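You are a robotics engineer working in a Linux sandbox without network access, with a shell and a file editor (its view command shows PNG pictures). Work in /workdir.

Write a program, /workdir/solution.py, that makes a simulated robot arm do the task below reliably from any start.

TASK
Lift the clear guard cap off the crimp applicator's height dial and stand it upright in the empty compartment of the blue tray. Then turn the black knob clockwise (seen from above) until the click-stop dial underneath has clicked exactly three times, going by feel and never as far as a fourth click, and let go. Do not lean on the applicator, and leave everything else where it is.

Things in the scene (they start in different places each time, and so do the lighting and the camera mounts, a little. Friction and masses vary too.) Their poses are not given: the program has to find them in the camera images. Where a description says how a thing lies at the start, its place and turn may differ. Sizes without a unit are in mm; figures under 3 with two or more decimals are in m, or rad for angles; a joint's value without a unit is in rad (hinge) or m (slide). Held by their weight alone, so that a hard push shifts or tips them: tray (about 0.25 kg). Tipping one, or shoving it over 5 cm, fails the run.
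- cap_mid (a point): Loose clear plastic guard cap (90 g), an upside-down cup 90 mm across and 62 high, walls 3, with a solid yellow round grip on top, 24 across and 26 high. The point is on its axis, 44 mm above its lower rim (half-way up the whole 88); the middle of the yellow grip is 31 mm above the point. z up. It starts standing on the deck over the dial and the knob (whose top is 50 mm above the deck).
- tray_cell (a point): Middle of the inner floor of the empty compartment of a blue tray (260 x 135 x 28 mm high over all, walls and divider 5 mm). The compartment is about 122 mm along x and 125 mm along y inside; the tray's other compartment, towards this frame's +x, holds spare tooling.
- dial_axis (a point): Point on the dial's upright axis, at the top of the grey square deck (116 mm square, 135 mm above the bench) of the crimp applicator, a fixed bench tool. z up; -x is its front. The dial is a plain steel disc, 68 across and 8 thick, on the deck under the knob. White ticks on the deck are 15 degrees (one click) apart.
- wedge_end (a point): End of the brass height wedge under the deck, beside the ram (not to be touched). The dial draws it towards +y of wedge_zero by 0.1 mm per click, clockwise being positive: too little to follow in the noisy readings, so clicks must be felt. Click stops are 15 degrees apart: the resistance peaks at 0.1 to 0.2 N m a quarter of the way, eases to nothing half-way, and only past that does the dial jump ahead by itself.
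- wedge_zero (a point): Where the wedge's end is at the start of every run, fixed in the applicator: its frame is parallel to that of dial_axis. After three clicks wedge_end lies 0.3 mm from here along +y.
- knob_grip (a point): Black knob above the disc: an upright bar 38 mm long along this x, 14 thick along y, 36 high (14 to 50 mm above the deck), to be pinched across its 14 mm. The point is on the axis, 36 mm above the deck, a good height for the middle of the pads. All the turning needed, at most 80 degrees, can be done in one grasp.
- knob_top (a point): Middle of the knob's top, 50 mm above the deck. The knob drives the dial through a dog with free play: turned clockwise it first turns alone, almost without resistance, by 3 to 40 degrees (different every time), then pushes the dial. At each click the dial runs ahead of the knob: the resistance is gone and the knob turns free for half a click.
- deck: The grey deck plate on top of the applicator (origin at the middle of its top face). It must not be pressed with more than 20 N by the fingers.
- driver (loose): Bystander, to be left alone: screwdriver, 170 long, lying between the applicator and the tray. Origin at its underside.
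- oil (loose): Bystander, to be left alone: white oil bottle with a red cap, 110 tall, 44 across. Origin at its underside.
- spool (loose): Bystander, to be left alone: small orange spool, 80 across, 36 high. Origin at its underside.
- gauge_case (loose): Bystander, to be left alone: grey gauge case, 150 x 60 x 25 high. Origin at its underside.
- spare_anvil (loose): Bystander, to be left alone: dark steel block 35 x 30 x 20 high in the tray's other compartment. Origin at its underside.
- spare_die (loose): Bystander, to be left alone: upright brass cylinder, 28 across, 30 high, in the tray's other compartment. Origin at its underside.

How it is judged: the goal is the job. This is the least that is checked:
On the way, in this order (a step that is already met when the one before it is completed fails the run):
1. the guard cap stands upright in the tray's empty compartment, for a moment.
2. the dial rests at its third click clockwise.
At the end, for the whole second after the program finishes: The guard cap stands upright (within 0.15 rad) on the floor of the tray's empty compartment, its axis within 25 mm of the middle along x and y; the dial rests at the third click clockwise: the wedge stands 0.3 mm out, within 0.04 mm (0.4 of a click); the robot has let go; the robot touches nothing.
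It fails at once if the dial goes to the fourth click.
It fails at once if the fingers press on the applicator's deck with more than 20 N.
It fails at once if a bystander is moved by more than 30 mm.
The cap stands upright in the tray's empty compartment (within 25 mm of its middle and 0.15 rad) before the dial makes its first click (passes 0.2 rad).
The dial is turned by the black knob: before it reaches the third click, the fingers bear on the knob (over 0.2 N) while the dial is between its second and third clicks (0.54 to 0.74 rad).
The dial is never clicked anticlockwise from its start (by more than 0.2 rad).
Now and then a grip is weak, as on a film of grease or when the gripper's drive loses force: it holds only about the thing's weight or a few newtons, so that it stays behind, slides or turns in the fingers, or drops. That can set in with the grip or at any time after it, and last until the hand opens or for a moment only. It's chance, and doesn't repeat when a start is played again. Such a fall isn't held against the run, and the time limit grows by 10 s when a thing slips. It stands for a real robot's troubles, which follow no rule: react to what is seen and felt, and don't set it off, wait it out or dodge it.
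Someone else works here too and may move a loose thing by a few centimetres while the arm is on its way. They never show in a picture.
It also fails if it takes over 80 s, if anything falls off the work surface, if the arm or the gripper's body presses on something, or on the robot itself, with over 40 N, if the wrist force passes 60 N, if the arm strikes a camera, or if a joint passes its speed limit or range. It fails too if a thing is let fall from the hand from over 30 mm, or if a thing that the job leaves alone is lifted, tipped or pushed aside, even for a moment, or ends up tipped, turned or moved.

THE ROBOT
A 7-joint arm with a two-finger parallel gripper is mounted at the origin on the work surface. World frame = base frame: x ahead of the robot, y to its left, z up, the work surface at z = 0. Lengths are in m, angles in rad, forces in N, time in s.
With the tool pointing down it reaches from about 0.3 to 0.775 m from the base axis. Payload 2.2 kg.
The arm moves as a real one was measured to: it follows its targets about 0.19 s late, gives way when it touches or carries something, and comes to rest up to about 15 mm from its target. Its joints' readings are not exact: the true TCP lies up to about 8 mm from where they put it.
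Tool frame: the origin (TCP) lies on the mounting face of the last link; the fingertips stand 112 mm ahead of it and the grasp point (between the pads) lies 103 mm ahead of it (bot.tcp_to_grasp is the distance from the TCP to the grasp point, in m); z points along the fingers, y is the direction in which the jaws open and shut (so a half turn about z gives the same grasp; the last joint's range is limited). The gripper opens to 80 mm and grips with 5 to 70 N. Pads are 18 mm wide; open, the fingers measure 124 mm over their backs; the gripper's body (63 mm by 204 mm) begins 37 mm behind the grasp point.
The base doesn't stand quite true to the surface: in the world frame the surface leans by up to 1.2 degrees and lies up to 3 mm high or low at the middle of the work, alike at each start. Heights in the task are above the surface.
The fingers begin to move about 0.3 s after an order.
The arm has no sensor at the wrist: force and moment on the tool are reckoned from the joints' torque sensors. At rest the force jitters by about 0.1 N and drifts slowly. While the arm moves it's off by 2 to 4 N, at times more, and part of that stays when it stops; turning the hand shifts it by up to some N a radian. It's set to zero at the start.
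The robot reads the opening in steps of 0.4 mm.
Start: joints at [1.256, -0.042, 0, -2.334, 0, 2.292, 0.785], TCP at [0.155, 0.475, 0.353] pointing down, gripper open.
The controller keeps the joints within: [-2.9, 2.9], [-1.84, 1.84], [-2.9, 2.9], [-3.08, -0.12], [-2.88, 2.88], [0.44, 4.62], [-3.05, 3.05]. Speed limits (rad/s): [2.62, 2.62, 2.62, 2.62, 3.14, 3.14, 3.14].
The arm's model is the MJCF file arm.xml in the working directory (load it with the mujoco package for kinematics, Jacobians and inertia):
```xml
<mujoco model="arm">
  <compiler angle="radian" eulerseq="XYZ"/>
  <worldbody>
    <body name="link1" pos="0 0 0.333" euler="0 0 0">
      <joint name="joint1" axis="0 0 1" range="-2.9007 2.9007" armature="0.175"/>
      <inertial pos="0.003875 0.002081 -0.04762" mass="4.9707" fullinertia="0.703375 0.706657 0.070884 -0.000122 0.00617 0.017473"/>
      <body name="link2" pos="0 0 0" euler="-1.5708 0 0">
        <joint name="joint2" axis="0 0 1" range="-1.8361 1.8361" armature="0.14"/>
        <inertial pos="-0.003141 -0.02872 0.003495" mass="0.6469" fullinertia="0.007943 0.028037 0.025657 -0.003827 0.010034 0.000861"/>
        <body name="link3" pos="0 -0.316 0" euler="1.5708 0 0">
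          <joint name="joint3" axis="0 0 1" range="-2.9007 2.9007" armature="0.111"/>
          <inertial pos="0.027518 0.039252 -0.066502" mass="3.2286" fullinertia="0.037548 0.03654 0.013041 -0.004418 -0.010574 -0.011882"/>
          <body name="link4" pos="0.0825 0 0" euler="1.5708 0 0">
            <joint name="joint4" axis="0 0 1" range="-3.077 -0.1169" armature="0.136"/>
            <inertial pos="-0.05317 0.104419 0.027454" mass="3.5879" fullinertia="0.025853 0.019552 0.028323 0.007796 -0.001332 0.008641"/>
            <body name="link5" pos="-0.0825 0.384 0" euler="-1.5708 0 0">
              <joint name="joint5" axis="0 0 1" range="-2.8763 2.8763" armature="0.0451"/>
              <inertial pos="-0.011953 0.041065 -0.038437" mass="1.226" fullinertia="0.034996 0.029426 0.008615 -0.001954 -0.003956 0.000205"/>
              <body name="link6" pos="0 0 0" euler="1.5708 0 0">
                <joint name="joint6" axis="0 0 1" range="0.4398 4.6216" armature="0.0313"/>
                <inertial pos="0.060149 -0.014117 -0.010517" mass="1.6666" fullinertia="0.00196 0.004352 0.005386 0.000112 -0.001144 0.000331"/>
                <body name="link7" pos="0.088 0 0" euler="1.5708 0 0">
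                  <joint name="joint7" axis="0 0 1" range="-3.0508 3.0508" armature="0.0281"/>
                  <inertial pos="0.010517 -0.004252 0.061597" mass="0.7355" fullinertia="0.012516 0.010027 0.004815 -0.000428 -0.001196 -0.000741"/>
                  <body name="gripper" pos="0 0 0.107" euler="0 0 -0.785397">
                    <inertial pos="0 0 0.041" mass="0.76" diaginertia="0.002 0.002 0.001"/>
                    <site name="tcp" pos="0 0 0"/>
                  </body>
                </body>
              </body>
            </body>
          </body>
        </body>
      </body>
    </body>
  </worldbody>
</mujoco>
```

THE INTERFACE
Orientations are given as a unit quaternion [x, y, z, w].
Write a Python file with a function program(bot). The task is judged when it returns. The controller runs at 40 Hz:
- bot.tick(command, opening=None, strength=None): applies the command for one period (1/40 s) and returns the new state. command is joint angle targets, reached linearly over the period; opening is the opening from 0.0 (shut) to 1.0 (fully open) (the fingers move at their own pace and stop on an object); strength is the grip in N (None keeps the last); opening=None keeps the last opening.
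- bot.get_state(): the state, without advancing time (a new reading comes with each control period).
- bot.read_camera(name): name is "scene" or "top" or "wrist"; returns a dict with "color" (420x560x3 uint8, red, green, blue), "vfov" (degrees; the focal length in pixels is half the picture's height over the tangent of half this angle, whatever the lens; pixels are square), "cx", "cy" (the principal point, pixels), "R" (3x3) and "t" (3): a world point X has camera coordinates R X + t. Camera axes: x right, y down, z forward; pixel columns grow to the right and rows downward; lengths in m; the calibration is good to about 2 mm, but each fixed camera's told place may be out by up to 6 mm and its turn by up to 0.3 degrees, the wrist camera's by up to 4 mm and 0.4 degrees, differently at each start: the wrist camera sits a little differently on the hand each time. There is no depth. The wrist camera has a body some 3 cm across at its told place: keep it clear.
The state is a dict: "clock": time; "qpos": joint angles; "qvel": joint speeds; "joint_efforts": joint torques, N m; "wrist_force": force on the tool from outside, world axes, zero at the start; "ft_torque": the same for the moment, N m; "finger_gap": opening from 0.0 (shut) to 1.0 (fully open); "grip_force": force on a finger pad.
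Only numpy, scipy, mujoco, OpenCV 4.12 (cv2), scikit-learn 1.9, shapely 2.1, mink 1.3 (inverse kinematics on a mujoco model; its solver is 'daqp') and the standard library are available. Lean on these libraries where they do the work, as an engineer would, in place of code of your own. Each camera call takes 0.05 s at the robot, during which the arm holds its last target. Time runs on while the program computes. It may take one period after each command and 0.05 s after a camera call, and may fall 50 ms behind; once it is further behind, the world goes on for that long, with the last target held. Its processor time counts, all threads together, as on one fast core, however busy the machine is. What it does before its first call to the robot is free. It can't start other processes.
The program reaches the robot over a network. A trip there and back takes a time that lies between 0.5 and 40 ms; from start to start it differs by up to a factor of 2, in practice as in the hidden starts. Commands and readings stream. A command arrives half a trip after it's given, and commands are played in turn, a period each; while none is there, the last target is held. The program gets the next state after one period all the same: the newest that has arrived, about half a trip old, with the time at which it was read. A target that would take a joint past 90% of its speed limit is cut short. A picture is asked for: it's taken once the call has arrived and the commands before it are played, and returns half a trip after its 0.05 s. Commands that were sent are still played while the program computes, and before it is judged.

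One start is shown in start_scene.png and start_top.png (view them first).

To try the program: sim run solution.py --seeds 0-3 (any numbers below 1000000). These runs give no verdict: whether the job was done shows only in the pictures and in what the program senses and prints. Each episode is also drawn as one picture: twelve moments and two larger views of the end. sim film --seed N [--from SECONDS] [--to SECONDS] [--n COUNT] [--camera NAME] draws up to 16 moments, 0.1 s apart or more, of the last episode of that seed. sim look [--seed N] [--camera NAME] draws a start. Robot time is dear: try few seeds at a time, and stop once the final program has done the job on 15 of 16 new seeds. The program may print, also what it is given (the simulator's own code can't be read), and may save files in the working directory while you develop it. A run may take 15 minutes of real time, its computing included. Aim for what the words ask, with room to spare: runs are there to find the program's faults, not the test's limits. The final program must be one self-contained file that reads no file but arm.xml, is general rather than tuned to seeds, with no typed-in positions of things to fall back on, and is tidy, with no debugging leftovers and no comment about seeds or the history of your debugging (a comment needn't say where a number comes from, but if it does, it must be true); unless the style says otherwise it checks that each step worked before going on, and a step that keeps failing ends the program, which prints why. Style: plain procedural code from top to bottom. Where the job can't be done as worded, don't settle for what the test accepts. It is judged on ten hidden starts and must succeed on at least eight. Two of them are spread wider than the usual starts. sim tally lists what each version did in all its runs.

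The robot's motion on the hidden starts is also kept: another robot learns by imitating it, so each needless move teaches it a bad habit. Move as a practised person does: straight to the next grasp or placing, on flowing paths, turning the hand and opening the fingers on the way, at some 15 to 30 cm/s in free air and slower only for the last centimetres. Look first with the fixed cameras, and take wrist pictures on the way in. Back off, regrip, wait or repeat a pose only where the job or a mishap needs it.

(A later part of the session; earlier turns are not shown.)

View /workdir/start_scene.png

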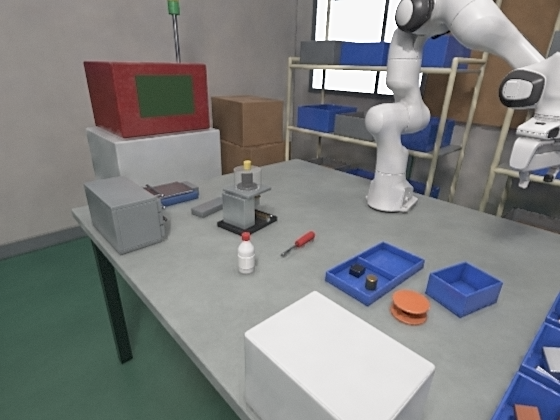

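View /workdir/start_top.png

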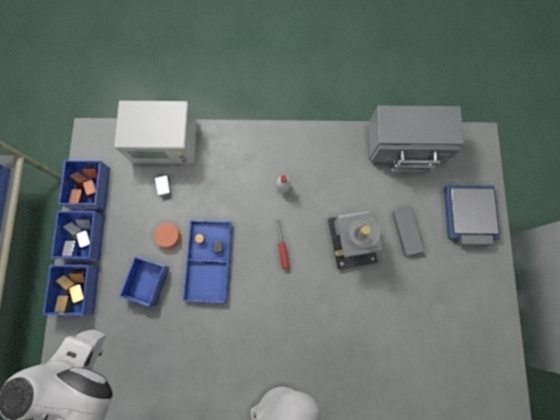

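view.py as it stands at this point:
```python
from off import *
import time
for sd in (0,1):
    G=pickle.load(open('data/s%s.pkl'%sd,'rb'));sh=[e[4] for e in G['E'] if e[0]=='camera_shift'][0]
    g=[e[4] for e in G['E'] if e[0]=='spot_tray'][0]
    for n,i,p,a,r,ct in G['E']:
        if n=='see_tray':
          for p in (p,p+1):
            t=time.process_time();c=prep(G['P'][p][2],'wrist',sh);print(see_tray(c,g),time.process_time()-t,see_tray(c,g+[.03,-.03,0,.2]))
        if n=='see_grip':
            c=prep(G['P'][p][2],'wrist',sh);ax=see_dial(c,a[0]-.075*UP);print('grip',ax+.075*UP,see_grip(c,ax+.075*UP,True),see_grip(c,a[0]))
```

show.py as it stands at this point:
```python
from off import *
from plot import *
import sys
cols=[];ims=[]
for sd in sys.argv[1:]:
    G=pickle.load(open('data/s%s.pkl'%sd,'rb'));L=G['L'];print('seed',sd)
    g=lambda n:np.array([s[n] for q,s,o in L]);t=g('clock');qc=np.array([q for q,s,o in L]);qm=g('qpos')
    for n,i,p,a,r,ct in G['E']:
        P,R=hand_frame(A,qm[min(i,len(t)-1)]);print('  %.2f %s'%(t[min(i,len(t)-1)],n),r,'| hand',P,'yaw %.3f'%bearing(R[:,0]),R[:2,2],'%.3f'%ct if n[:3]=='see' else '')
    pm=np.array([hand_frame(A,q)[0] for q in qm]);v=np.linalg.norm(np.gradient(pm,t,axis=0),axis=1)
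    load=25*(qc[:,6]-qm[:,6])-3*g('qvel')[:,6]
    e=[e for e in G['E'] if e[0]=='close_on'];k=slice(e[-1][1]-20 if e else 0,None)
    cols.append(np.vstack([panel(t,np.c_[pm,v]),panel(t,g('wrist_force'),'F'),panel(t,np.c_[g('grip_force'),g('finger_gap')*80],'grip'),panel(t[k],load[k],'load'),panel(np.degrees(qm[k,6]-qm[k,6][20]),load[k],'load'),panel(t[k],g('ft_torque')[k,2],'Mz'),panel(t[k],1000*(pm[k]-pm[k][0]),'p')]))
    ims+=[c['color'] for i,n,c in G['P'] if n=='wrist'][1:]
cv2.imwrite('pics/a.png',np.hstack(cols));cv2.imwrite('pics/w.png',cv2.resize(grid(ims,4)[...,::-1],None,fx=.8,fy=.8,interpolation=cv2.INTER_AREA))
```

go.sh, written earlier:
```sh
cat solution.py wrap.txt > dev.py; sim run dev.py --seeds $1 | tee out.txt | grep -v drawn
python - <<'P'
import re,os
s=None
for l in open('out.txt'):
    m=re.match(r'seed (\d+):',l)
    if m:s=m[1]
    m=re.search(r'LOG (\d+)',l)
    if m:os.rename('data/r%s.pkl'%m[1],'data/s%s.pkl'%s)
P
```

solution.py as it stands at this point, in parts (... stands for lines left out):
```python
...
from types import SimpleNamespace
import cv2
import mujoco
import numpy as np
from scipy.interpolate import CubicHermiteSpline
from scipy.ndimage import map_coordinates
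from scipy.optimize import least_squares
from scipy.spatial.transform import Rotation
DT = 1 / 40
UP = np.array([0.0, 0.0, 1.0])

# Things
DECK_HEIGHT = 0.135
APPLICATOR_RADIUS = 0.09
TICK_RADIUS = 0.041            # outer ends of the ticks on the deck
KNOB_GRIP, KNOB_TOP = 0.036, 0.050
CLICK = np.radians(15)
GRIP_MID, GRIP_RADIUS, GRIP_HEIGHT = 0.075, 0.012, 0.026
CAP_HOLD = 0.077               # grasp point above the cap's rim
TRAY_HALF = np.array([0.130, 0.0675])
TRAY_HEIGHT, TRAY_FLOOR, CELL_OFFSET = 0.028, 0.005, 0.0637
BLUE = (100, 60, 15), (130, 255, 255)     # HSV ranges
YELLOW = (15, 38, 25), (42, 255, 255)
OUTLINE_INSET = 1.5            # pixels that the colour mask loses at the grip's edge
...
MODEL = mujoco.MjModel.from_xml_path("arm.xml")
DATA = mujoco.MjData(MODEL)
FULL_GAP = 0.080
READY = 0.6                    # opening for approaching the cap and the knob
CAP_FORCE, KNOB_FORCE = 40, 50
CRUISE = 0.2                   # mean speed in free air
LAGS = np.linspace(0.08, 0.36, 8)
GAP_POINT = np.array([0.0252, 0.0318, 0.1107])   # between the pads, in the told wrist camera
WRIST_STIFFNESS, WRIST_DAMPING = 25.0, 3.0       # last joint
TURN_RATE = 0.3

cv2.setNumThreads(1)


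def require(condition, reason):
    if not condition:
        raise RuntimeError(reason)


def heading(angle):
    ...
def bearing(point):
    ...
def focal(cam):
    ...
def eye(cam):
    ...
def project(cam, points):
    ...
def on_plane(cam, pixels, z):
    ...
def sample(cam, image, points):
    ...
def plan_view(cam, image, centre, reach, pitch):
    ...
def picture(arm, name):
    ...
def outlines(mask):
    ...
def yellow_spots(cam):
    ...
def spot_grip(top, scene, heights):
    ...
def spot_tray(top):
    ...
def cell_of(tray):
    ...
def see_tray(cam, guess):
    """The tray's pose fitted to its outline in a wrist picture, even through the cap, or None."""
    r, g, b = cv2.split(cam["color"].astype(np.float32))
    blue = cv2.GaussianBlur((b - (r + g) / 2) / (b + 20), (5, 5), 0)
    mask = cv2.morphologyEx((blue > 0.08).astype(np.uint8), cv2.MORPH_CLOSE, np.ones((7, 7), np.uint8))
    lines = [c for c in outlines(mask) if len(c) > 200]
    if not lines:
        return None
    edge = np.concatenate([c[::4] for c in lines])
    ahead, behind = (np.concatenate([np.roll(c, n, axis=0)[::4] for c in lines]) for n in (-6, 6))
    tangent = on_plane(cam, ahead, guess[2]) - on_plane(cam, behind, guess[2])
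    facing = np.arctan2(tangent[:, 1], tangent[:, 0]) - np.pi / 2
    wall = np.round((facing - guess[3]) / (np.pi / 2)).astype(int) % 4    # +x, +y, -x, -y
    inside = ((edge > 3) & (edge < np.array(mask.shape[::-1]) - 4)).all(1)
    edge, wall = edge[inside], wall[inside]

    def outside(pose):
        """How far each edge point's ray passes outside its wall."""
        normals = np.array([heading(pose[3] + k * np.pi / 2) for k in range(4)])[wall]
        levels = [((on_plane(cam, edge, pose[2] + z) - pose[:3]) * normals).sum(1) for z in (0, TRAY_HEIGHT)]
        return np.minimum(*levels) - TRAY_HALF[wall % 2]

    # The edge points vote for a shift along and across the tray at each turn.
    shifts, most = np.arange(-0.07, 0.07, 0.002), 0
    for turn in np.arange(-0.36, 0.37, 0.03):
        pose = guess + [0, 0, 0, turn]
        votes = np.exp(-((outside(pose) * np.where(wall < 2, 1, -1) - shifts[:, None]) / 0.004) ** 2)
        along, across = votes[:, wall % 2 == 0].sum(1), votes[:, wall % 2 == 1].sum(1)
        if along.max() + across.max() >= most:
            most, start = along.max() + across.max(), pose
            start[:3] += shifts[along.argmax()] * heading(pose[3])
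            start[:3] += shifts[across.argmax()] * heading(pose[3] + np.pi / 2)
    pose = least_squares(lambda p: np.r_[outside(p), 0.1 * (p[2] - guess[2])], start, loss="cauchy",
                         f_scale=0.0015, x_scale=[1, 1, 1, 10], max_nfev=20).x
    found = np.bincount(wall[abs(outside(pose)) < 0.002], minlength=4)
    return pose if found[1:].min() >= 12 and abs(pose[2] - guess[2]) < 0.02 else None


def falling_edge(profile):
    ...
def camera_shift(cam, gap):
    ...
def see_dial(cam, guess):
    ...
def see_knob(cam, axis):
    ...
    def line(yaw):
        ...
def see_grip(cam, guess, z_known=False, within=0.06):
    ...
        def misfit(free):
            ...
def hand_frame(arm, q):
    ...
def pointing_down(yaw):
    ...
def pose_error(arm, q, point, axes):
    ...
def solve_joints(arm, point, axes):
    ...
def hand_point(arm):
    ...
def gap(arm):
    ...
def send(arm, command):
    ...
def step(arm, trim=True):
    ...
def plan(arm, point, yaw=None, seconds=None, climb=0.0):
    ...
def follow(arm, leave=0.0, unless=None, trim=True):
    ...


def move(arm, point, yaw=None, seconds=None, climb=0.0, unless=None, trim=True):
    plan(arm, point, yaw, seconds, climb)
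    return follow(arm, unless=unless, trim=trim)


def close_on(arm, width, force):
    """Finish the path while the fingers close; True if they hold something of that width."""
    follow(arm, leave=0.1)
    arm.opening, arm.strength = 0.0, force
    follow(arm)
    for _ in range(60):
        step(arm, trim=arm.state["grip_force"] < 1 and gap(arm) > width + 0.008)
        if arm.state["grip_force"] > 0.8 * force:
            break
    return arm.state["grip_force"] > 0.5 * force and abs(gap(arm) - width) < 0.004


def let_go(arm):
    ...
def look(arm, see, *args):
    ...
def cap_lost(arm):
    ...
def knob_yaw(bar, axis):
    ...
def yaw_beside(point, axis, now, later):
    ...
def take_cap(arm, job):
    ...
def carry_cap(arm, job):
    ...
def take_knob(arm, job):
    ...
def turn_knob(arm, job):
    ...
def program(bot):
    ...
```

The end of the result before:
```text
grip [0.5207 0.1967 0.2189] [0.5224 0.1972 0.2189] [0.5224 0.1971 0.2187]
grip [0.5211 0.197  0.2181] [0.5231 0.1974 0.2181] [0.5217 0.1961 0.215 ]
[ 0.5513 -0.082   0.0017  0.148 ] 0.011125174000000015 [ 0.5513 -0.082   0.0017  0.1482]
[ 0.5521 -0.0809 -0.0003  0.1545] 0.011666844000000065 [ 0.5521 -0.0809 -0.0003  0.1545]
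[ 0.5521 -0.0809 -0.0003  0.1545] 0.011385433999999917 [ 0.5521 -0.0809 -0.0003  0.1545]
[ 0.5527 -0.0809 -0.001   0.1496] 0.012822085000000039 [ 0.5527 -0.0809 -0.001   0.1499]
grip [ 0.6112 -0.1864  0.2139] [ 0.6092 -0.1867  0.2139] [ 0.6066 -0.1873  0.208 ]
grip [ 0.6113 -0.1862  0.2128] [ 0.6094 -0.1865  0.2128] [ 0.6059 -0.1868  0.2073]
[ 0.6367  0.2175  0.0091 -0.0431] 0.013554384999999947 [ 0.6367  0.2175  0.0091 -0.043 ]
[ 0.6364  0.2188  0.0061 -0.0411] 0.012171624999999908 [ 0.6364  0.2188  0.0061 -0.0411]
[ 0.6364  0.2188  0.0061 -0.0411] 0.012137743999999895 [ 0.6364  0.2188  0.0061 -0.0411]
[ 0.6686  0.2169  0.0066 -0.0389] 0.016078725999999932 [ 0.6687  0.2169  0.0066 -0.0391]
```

```bash
cd /workdir; python - <<'E'
s=open('solution.py').read()
s=s.replace('''    found = np.bincount(wall[abs(outside(pose)) < 0.002], minlength=4)
    return pose if found[1:].min() >= 12 and abs(pose[2] - guess[2]) < 0.02 else None
''','''    on_wall = abs(outside(pose)) < 0.002
    along = [(on_plane(cam, edge, pose[2] + z) - pose[:3]) @ heading(pose[3]) for z in (0, TRAY_HEIGHT)]
    past_end = on_wall & (np.maximum(*along) < -TRAY_HALF[0] - 0.008)
    found = np.bincount(wall[on_wall], minlength=4)[1:].min() >= 12 and past_end.sum() < 4
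    return pose if found and abs(pose[2] - guess[2]) < 0.02 else None
''')
a=s.index('def close_on')
s=s[:a]+'''def halt(arm):
    """Brake smoothly and let the hand come to rest."""
    ahead = arm.pose + 0.15 * arm.velocity
    move(arm, ahead[:3], ahead[3], 0.3)
    move(arm, ahead[:3], seconds=0.25)


def close_on(arm, width, force):
    """Finish the path as the fingers close. True if they hold something of that width firmly."""
    follow(arm, leave=0.1)
    arm.opening, arm.strength = 0.0, force
    follow(arm)
    for _ in range(45):
        step(arm, trim=gap(arm) > width + 0.012)
        if not grip_weak(arm):
            return abs(gap(arm) - width) < 0.004
    return False


def grip_weak(arm):
    return arm.state["grip_force"] < 0.5 * arm.strength


def let_go(arm):
    """Open the fingers, playing what is left of the path meanwhile."""
    arm.opening, clear = READY, min(gap(arm) + 0.012, READY * FULL_GAP - 0.002)
    follow(arm, trim=False)
    for _ in range(60):
        if gap(arm) > clear:
            return
        step(arm, trim=False)
    raise RuntimeError("the fingers do not open")


def rise(arm, z, climb, unless=None):
    """Straight up to height z, leaving it at speed climb."""
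    seconds = max(1.7 * (z - arm.pose[2]) / max(climb, 0.12), 0.5)
    return move(arm, np.r_[arm.pose[:2], z], seconds=seconds, climb=climb, unless=unless)


def yaw_beside(point, axis, wanted):
    """The hand yaw nearest to the wanted one that keeps hand and camera off the applicator."""
    yaws = bearing(point) + np.arange(-1.9, 2.4, 0.05)
    ahead = np.array([(axis - point) @ heading(a) for a in yaws])
    aside = np.array([(axis - point) @ heading(a + np.pi / 2) for a in yaws])
    room = np.hypot(ahead - np.clip(ahead, -0.032, 0.09), aside - np.clip(aside, -0.102, 0.102)) - APPLICATOR_RADIUS
    return yaws[np.argmin(abs(yaws - wanted) + 200 * np.maximum(0.035 - room, 0))]


def yaw_along(bar, axis):
    """Of the two hand yaws along the knob's bar, the one that leaves the last joint room to turn."""
    lowest = bearing(axis) - 0.75
    return lowest + (bar - lowest) % np.pi


# ---------------------------------------------------------------- the cap

def apart(a, b):
    return np.linalg.norm(a[:2] - b[:2])


def cap_lost(arm):
    return gap(arm) < 2 * GRIP_RADIUS - 0.006


def take_cap(arm, job):
    """Come down over the yellow grip, homing in on it, and close on it."""
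    on_deck, seen = job.grip[2] > DECK_HEIGHT, False
    for height, seconds, climb in ((0.035, 0.55, -0.065), (0.0, 0.9, 0.0)):
        follow(arm)
        cam = picture(arm, "wrist")
        axis = see_dial(cam, job.axis) if on_deck else None
        if axis is not None:
            job.axis, job.grip[2] = axis, axis[2] + GRIP_MID
        grip = see_grip(cam, job.grip, z_known=True)
        if grip is not None:
            job.grip, seen = grip, True
        if not seen:
            return False
        plan(arm, job.grip + (CAP_HOLD - GRIP_MID + height) * UP, seconds=seconds, climb=climb)
    return close_on(arm, 2 * GRIP_RADIUS, CAP_FORCE)


def carry_cap(arm, job):
    """Lift the cap clear, note how the knob lies, and swing over to above the compartment."""
    on_deck = job.grip[2] > DECK_HEIGHT
    if not rise(arm, max(arm.pose[2] + 0.068, CAP_HOLD + 0.115), 0.13, unless=cap_lost):
        return False
    if on_deck:
        bar = see_knob(picture(arm, "wrist"), job.axis)
        if bar is not None:
            job.knob = yaw_along(bar, job.axis)
    cell = cell_of(job.tray)
    yaw = yaw_beside(cell, job.axis, (arm.pose[3] + job.knob) / 2)
    return move(arm, cell + (CAP_HOLD + 0.135) * UP, yaw, climb=-0.15, unless=cap_lost)


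def find_tray(arm, job):
    """Update the tray's pose from a wrist picture; True if it was seen."""
    tray = see_tray(picture(arm, "wrist"), job.tray)
    if tray is not None:
        job.tray = tray
    return tray is not None


def set_down_cap(arm, job):
    """Lower the cap into the compartment until it is felt to stand, and let go."""
    seen = find_tray(arm, job)
    if not move(arm, cell_of(job.tray) + (CAP_HOLD + 0.07) * UP, seconds=0.5, climb=-0.10, unless=cap_lost):
        return False
    blocked_at = None
    for _ in range(4):
        seen = find_tray(arm, job) or seen
        stand = cell_of(job.tray) + CAP_HOLD * UP
        if not seen:
            halt(arm)
            tray = spot_tray(picture(arm, "top"))
            job.tray = job.tray if tray is None else tray
        else:
            if apart(stand, arm.pose) > 0.012:
                move(arm, stand + 0.045 * UP, climb=-0.05)
            forces = [arm.state["wrist_force"][2]]

            def touching(arm):
                forces.append(arm.state["wrist_force"][2])
                low = hand_point(arm)[2] < stand[2] + 0.04
                return cap_lost(arm) or (low and forces[-1] > np.median(forces) + 4)

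            seconds = (arm.pose[2] - stand[2]) / 0.07
            if move(arm, stand + 0.008 * UP, seconds=seconds, climb=-0.025, unless=touching):
                move(arm, stand - 0.012 * UP, seconds=0.8, climb=-0.025, unless=touching, trim=False)
            if cap_lost(arm):
                return False
            z = hand_point(arm)[2]
            arm.velocity = np.zeros(4)
            # Stopping high twice over the same spot means that the cap has slid down in the fingers.
            if z < stand[2] + 0.011 or (blocked_at is not None and apart(stand, blocked_at) < 0.006):
                plan(arm, np.r_[arm.pose[:2], max(z - 0.001, arm.pose[2])], seconds=0.3)
                let_go(arm)
                job.grip = np.r_[hand_point(arm)[:2], stand[2] - CAP_HOLD + GRIP_MID]
                return True
            blocked_at = stand
        move(arm, cell_of(job.tray) + (CAP_HOLD + 0.10) * UP)
    raise RuntimeError("cannot find the floor of the tray's compartment")


def cap_in_cell(arm, job):
    """Rise from the cap and see that it stands where it was let go, inside the compartment."""
    rise(arm, arm.pose[2] + 0.085, 0.2)
    grip = see_grip(picture(arm, "wrist"), job.grip, z_known=True)
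    return grip is not None and apart(grip, job.grip) < 0.012 and apart(grip, cell_of(job.tray)) < 0.02


def find_cap(arm, job):
    """After a miss or a slip: open the hand, find the cap again and head for it."""
    halt(arm)
    let_go(arm)
    here, axis = arm.pose[:3].copy(), job.axis
    if here[2] < axis[2] + 0.15 and (apart(here, axis) < 0.2 or here[2] < 0.17):
        rise(arm, axis[2] + 0.15, 0.0)
    bench = cell_of(job.tray)[2] - TRAY_FLOOR
    grip = None
    for z in (axis[2], bench):
        if grip is None:
            grip = see_grip(picture(arm, "wrist"), np.r_[here[:2], z + GRIP_MID], within=0.2)
    if grip is None:
        heights = bench + GRIP_MID + np.arange(-0.012, DECK_HEIGHT + 0.03, 0.004)
        grip = spot_grip(picture(arm, "top"), picture(arm, "scene"), heights)
    if grip is None:
        aside = here + [-0.1, np.copysign(0.2, here[1] - axis[1]), 0]
        move(arm, np.r_[max(aside[0], 0.35), aside[1], axis[2] + 0.17])
        halt(arm)
        grip = spot_grip(picture(arm, "top"), picture(arm, "scene"), heights)
    require(grip is not None, "the cap is not to be seen standing anywhere")
    if grip[2] > DECK_HEIGHT:
        grip[2], yaw = max(grip[2], axis[2] + GRIP_MID), arm.pose[3]
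    else:
        require(grip[2] > bench + GRIP_MID - 0.02, "the cap has fallen over")
        grip[2], yaw = max(grip[2] + 0.003, bench + GRIP_MID), yaw_beside(grip, axis, arm.pose[3])
    job.grip = grip
    if apart(grip, arm.pose) > 0.03 or abs(yaw - arm.pose[3]) > 0.2:
        move(arm, np.r_[grip[:2], max(grip[2] + 0.09, axis[2] + 0.08)], yaw, climb=-0.05)
    plan(arm, grip + 0.075 * UP, yaw, climb=-0.05)


# ---------------------------------------------------------------- the dial

def take_knob(arm, job):
    """Come down over the knob, lining the pads up with its bar, and pinch it."""
    move(arm, job.axis + (KNOB_GRIP + 0.085) * UP, job.knob, climb=-0.11)
    for height, seconds, climb in ((0.038, 0.55, -0.065), (0.0, 1.0, 0.0)):
        follow(arm)
        for _ in range(3):
            cam = picture(arm, "wrist")
            axis = see_dial(cam, job.axis)
            job.axis = job.axis if axis is None else axis
            bar = see_knob(cam, job.axis)
            if bar is not None:
                break
            halt(arm)
        require(bar is not None, "the knob is not to be seen")
        turn = (bar - job.knob + np.pi / 2) % np.pi - np.pi / 2
        job.knob = job.knob + turn if abs(turn) < 0.1 else yaw_along(bar, job.axis)
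        seconds = max(seconds, abs(job.knob - arm.pose[3]))
        plan(arm, job.axis + (KNOB_GRIP + height) * UP, job.knob, seconds, climb)
    pinch_knob(arm)


def pinch_knob(arm):
    for _ in range(3):
        if close_on(arm, KNOB_WIDTH, KNOB_FORCE):
            return
        let_go(arm)
    raise RuntimeError("cannot get a firm hold of the knob")


def turn_until_third_click(arm, start, peaks):
    """Turn the last joint steadily, feeling for clicks by how far it falls behind its target.

    Angles are the last joint's; peaks gathers those of the clicks' peak resistance.
    Returns None once past the third click, or the angle at which the grip gave way.
    """
    angles, loads, since, held = [], [], 0, gap(arm)
    for tick in range(round(2 * MOST_TURN / TURN_RATE / DT)):
        third = np.mean([p + CLICK * (2 - round((p - peaks[0]) / CLICK)) for p in peaks]) if peaks else np.inf
        target = arm.command[6] + TURN_RATE * DT
        if target > third + PAST_PEAK:
            break
        arm.pose[3] -= TURN_RATE * DT
        send(arm, np.r_[arm.command[:6], target])
        angle = arm.state["qpos"][6]
        if grip_weak(arm) or gap(arm) > held + 0.0006:
            recent = np.array(loads[-12:])
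            if len(recent) > 3 and recent[-1] > recent.min() + CLICK_DROP * 0.6:
                onset = angles[-len(recent) + np.argmax(recent > recent.min() + CLICK_DROP * 0.6)]
                peaks.append(onset + CLICK / 5)
            return angle
        require(angle < start + MOST_TURN, "no third click within the knob's travel")
        require(not peaks or angle < max(peaks) + 1.5 * CLICK, "a click was not felt where it was due")
        if tick < 10:
            continue
        angles.append(angle)
        loads.append(WRIST_STIFFNESS * (target - angle) - WRIST_DAMPING * arm.state["qvel"][6])
        if peaks and angle < max(peaks) + CLICK / 2:
            since = len(loads)
        elif max(loads[-2:]) < max(loads[since:]) - CLICK_DROP:
            crest = np.array(loads[since:]) > max(loads[since:]) - CLICK_DROP / 2
            peaks.append(np.array(angles[since:])[crest][-12:].mean())
    return None


def click_dial(arm):
    """Turn the knob through three clicks, taking hold again if the grip gives way."""
    start, peaks = arm.state["qpos"][6], []
    for _ in range(4):
        slipped_at = turn_until_third_click(arm, start, peaks)
        if slipped_at is None:
            break
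        print("the grip on the knob gave way; taking hold again")
        plan(arm, arm.pose[:3], arm.pose[3] + arm.command[6] - slipped_at, 0.2)
        let_go(arm)
        pinch_knob(arm)
    require(slipped_at is None, "the grip on the knob keeps giving way")
    print(np.degrees(np.array(peaks) - start))
    require(peaks and max(peaks) - peaks[0] > 1.5 * CLICK, "the third click was not felt")


# ---------------------------------------------------------------- the job

def program(bot):
    state = bot.get_state()
    arm = SimpleNamespace(bot=bot, state=state, command=state["qpos"].copy(), velocity=np.zeros(4), path=[],
                          trail=[], trim=np.zeros(6), opening=READY, strength=CAP_FORCE, camera_shift=np.zeros(3))
    point, axes = hand_frame(arm, state["qpos"])
    arm.pose = np.r_[point, bearing(axes[:, 0])]
    try:
        # Find the cap and the tray with the fixed cameras.
        for _ in range(3):
            top, scene = picture(arm, "top"), picture(arm, "scene")
            grip = spot_grip(top, scene, DECK_HEIGHT + GRIP_MID + np.arange(-0.015, 0.016, 0.003))
            tray = spot_tray(top)
            if grip is not None and tray is not None:
                break
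        require(grip is not None, "the cap is not to be seen")
        require(tray is not None, "the tray is not to be seen")
        job = SimpleNamespace(grip=grip, axis=grip - GRIP_MID * UP, tray=tray, knob=bearing(grip))

        # Head for the cap; on the way, the fingertips show how the wrist camera sits.
        plan(arm, grip + 0.08 * UP, bearing(grip), climb=-0.10)
        follow(arm, unless=lambda arm: gap(arm) < READY * FULL_GAP + 0.0003)
        for _ in range(3):
            shift = camera_shift(picture(arm, "wrist"), gap(arm))
            if shift is not None:
                arm.camera_shift = shift
                break
            follow(arm, leave=len(arm.path) * DT / 2)

        # Stand the cap in the empty compartment.
        tries = 1
        while not (take_cap(arm, job) and carry_cap(arm, job) and set_down_cap(arm, job) and cap_in_cell(arm, job)):
            require(tries < 4, "the cap keeps slipping or missing the compartment")
            print("the cap is not in place; going for it again")
            find_cap(arm, job)
            tries += 1

        # Turn the dial, let go and draw back.
        take_knob(arm, job)
        click_dial(arm)
        plan(arm, arm.pose[:3], seconds=0.1)
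        let_go(arm)
        rise(arm, arm.pose[2] + 0.06, 0.0)
        print("done: the cap is in the tray and the dial has clicked three times")
    except RuntimeError as reason:
        print("stopped:", reason)
'''
s=s.replace("KNOB_GRIP, KNOB_TOP = 0.036, 0.050","KNOB_GRIP, KNOB_TOP, KNOB_WIDTH = 0.036, 0.050, 0.014")
s=s.replace("TURN_RATE = 0.3\n","""TURN_RATE = 0.3
MOST_TURN = np.radians(88)
CLICK_DROP = 0.05              # fall in resistance, N m, that marks a click
PAST_PEAK = np.radians(10)     # the dial jumps 3.75 degrees after a peak; the next peak is at 15
""")
open('solution.py','w').write(s)
E
python view.py | grep -v grip; bash go.sh 1-4; python show.py 1 2 >o.txt; cat o.txt
```

View /workdir/pics/a.png

```text
[ 0.5513 -0.082   0.0017  0.148 ] 0.009748102999999952 [ 0.5513 -0.082   0.0017  0.1482]
[ 0.5521 -0.0809 -0.0003  0.1545] 0.009971844000000063 [ 0.5521 -0.0809 -0.0003  0.1545]
[ 0.5521 -0.0809 -0.0003  0.1545] 0.010021383999999856 [ 0.5521 -0.0809 -0.0003  0.1545]
[ 0.5527 -0.0809 -0.001   0.1496] 0.01211153499999984 [ 0.5527 -0.0809 -0.001   0.1499]
[ 0.6367  0.2175  0.0091 -0.0431] 0.012213695000000024 [ 0.6367  0.2175  0.0091 -0.043 ]
[ 0.6364  0.2188  0.0061 -0.0411] 0.01175350399999986 [ 0.6364  0.2188  0.0061 -0.0411]
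[ 0.6364  0.2188  0.0061 -0.0411] 0.011742123999999965 [ 0.6364  0.2188  0.0061 -0.0411]
[ 0.6686  0.2169  0.0066 -0.0389] 0.0151586749999999 [ 0.6687  0.2169  0.0066 -0.0391]
seed 1: ran (14.77 s)
  peaks (forces smoothed over 0.04 s; joint_speed as a share of its limit): {'wrist_N': 3.11, 'joint_speed': 0.28}
  printed:
    the cap is not in place; going for it again
    stopped: the cap has fallen over
    LOG 2867340707
seed 2: ran (22.16 s)
  peaks (forces smoothed over 0.04 s; joint_speed as a share of its limit): {'wrist_N': 6.6, 'joint_speed': 0.4}
  printed:
    [19.6062 34.4423 49.484 ]
    done: the cap is in the tray and the dial has clicked three times
    LOG 2874937398
seed 3: ran (19.8 s)
  peaks (forces smoothed over 0.04 s; joint_speed as a share of its limit): {'wrist_N': 4.73, 'joint_speed': 0.29}
  printed:
    stopped: a click was not felt where it was due
    LOG 2870776831
seed 4: ran (23.27 s)
  peaks (forces smoothed over 0.04 s; joint_speed as a share of its limit): {'wrist_N': 7.54, 'joint_speed': 0.41}
  printed:
    [33.1963 48.2312 63.0682]
    done: the cap is in the tray and the dial has clicked three times
    LOG 2873085898
4 run
seed 1
  0.16 spot_grip [ 0.6124 -0.176   0.201 ] | hand [0.1551 0.4757 0.2508] yaw 1.256 [0.0005 0.0017] 
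  0.16 spot_tray [ 0.63    0.235   0.     -0.0349] | hand [0.1551 0.4757 0.2508] yaw 1.256 [0.0005 0.0017] 
  1.00 camera_shift [-0.0029  0.0014 -0.0001] | hand [0.1963 0.4348 0.2595] yaw 1.147 [0.0002 0.0025] 
  4.28 see_dial [ 0.6108 -0.1864  0.1385] | hand [ 0.606  -0.1776  0.2922] yaw -0.266 [-0.0012 -0.0033] 0.007
  4.28 see_grip [ 0.6088 -0.1867  0.2135] | hand [ 0.606  -0.1776  0.2922] yaw -0.266 [-0.0012 -0.0033] 0.004
  4.89 see_dial [ 0.6111 -0.186   0.1385] | hand [ 0.6129 -0.1868  0.2586] yaw -0.284 [-0.007  -0.0023] 0.007
  4.89 see_grip [ 0.6096 -0.1866  0.2135] | hand [ 0.6129 -0.1868  0.2586] yaw -0.284 [-0.007  -0.0023] 0.000
  6.32 close_on True | hand [ 0.6094 -0.1866  0.2157] yaw -0.283 [-0.0011 -0.0038] 
  6.32 take_cap True | hand [ 0.6094 -0.1866  0.2157] yaw -0.283 [-0.0011 -0.0038] 
  7.28 see_knob -0.005167517900598404 | hand [ 0.6128 -0.1873  0.2676] yaw -0.280 [ 0.0153 -0.0064] 0.008
  9.51 carry_cap True | hand [0.5625 0.2355 0.2389] yaw -0.131 [-0.0052  0.0085] 
  9.51 see_tray [ 0.6367  0.2174  0.0094 -0.0435] | hand [0.5625 0.2355 0.2389] yaw -0.131 [-0.0052  0.0085] 0.015
  9.51 find_tray True | hand [0.5625 0.2355 0.2389] yaw -0.131 [-0.0052  0.0085] 
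  10.07 see_tray [ 0.6362  0.2184  0.0066 -0.0415] | hand [0.5698 0.2239 0.1762] yaw -0.156 [-0.0046  0.0047] 0.007
  10.07 find_tray True | hand [0.5698 0.2239 0.1762] yaw -0.156 [-0.0046  0.0047] 
  12.07 let_go None | hand [0.5717 0.2203 0.0908] yaw -0.157 [-0.0008  0.0048] 
  12.07 set_down_cap True | hand [0.5717 0.2203 0.0908] yaw -0.157 [-0.0008  0.0048] 
  12.87 see_grip None | hand [0.5797 0.2241 0.1471] yaw -0.155 [0.0175 0.0126] 0.004
  13.39 let_go None | hand [0.5758 0.2229 0.2056] yaw -0.154 [0.0159 0.0127] 
  13.39 see_grip [0.5462 0.2149 0.035 ] | hand [0.5758 0.2229 0.2056] yaw -0.154 [0.0159 0.0127] 0.004
seed 2
  0.17 spot_grip [0.5766 0.1459 0.21  ] | hand [0.1551 0.4757 0.2508] yaw 1.256 [0.0005 0.0017] 
  0.17 spot_tray [ 0.5    -0.28    0.     -0.2443] | hand [0.1551 0.4757 0.2508] yaw 1.256 [0.0005 0.0017] 
  1.06 camera_shift [0.0005 0.0025 0.0016] | hand [0.2344 0.4274 0.2692] yaw 1.072 [0.002  0.0055] 
  3.02 see_dial [0.5722 0.1346 0.1429] | hand [0.5712 0.1414 0.3011] yaw 0.267 [ 0.0047 -0.0007] 0.010
  3.02 see_grip [0.5724 0.1352 0.2179] | hand [0.5712 0.1414 0.3011] yaw 0.267 [ 0.0047 -0.0007] 0.000
  3.64 see_dial [0.572  0.1352 0.1424] | hand [0.5773 0.1381 0.2623] yaw 0.248 [-0.0064 -0.004 ] 0.008
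  3.64 see_grip [0.5728 0.1359 0.2174] | hand [0.5773 0.1381 0.2623] yaw 0.248 [-0.0064 -0.004 ] 0.004
  5.07 close_on True | hand [0.5726 0.1355 0.2188] yaw 0.246 [ 0.0004 -0.0027] 
  5.07 take_cap True | hand [0.5726 0.1355 0.2188] yaw 0.246 [ 0.0004 -0.0027] 
  6.05 see_knob 2.245273341982671 | hand [0.5762 0.1367 0.2734] yaw 0.246 [0.0151 0.0016] 0.008
  8.28 carry_cap True | hand [ 0.4334 -0.2616  0.2415] yaw 1.233 [-0.0159  0.0096] 
  8.28 see_tray [ 0.4874 -0.2833 -0.0037 -0.2586] | hand [ 0.4334 -0.2616  0.2415] yaw 1.233 [-0.0159  0.0096] 0.012
  8.28 find_tray True | hand [ 0.4334 -0.2616  0.2415] yaw 1.233 [-0.0159  0.0096] 
  8.86 see_tray [ 0.4881 -0.2821 -0.0048 -0.2579] | hand [ 0.4256 -0.2645  0.1661] yaw 1.256 [-0.0124  0.0062] 0.008
  8.86 find_tray True | hand [ 0.4256 -0.2645  0.1661] yaw 1.256 [-0.0124  0.0062] 
  10.76 let_go None | hand [ 0.4246 -0.2652  0.0797] yaw 1.258 [ 0.0017 -0.0015] 
  10.76 set_down_cap True | hand [ 0.4246 -0.2652  0.0797] yaw 1.258 [ 0.0017 -0.0015] 
  11.57 see_grip [ 0.4232 -0.2679  0.0752] | hand [ 0.4343 -0.2708  0.1355] yaw 1.258 [ 0.0109 -0.0054] 0.003
  13.85 see_dial [0.571  0.1351 0.1429] | hand [0.5644 0.1326 0.2779] yaw 2.227 [0.0031 0.007 ] 0.007
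  13.85 see_knob 2.255248361695567 | hand [0.5644 0.1326 0.2779] yaw 2.227 [0.0031 0.007 ] 0.010
  14.48 see_dial [0.5712 0.1354 0.1425] | hand [0.5746 0.1362 0.225 ] yaw 2.252 [-0.004   0.0056] 0.012
  14.48 see_knob 2.2550594134106308 | hand [0.5746 0.1362 0.225 ] yaw 2.252 [-0.004   0.0056] 0.008
  16.11 close_on True | hand [0.5721 0.1358 0.1781] yaw 2.262 [0.0047 0.0004] 
  16.11 take_knob None | hand [0.5721 0.1358 0.1781] yaw 2.262 [0.0047 0.0004] 
  19.51 turn_until_third_click None | hand [0.5717 0.1359 0.1781] yaw 1.318 [0.0046 0.0001] 
  20.01 let_go None | hand [0.5718 0.1355 0.1781] yaw 1.258 [ 0.0045 -0.0002]
```

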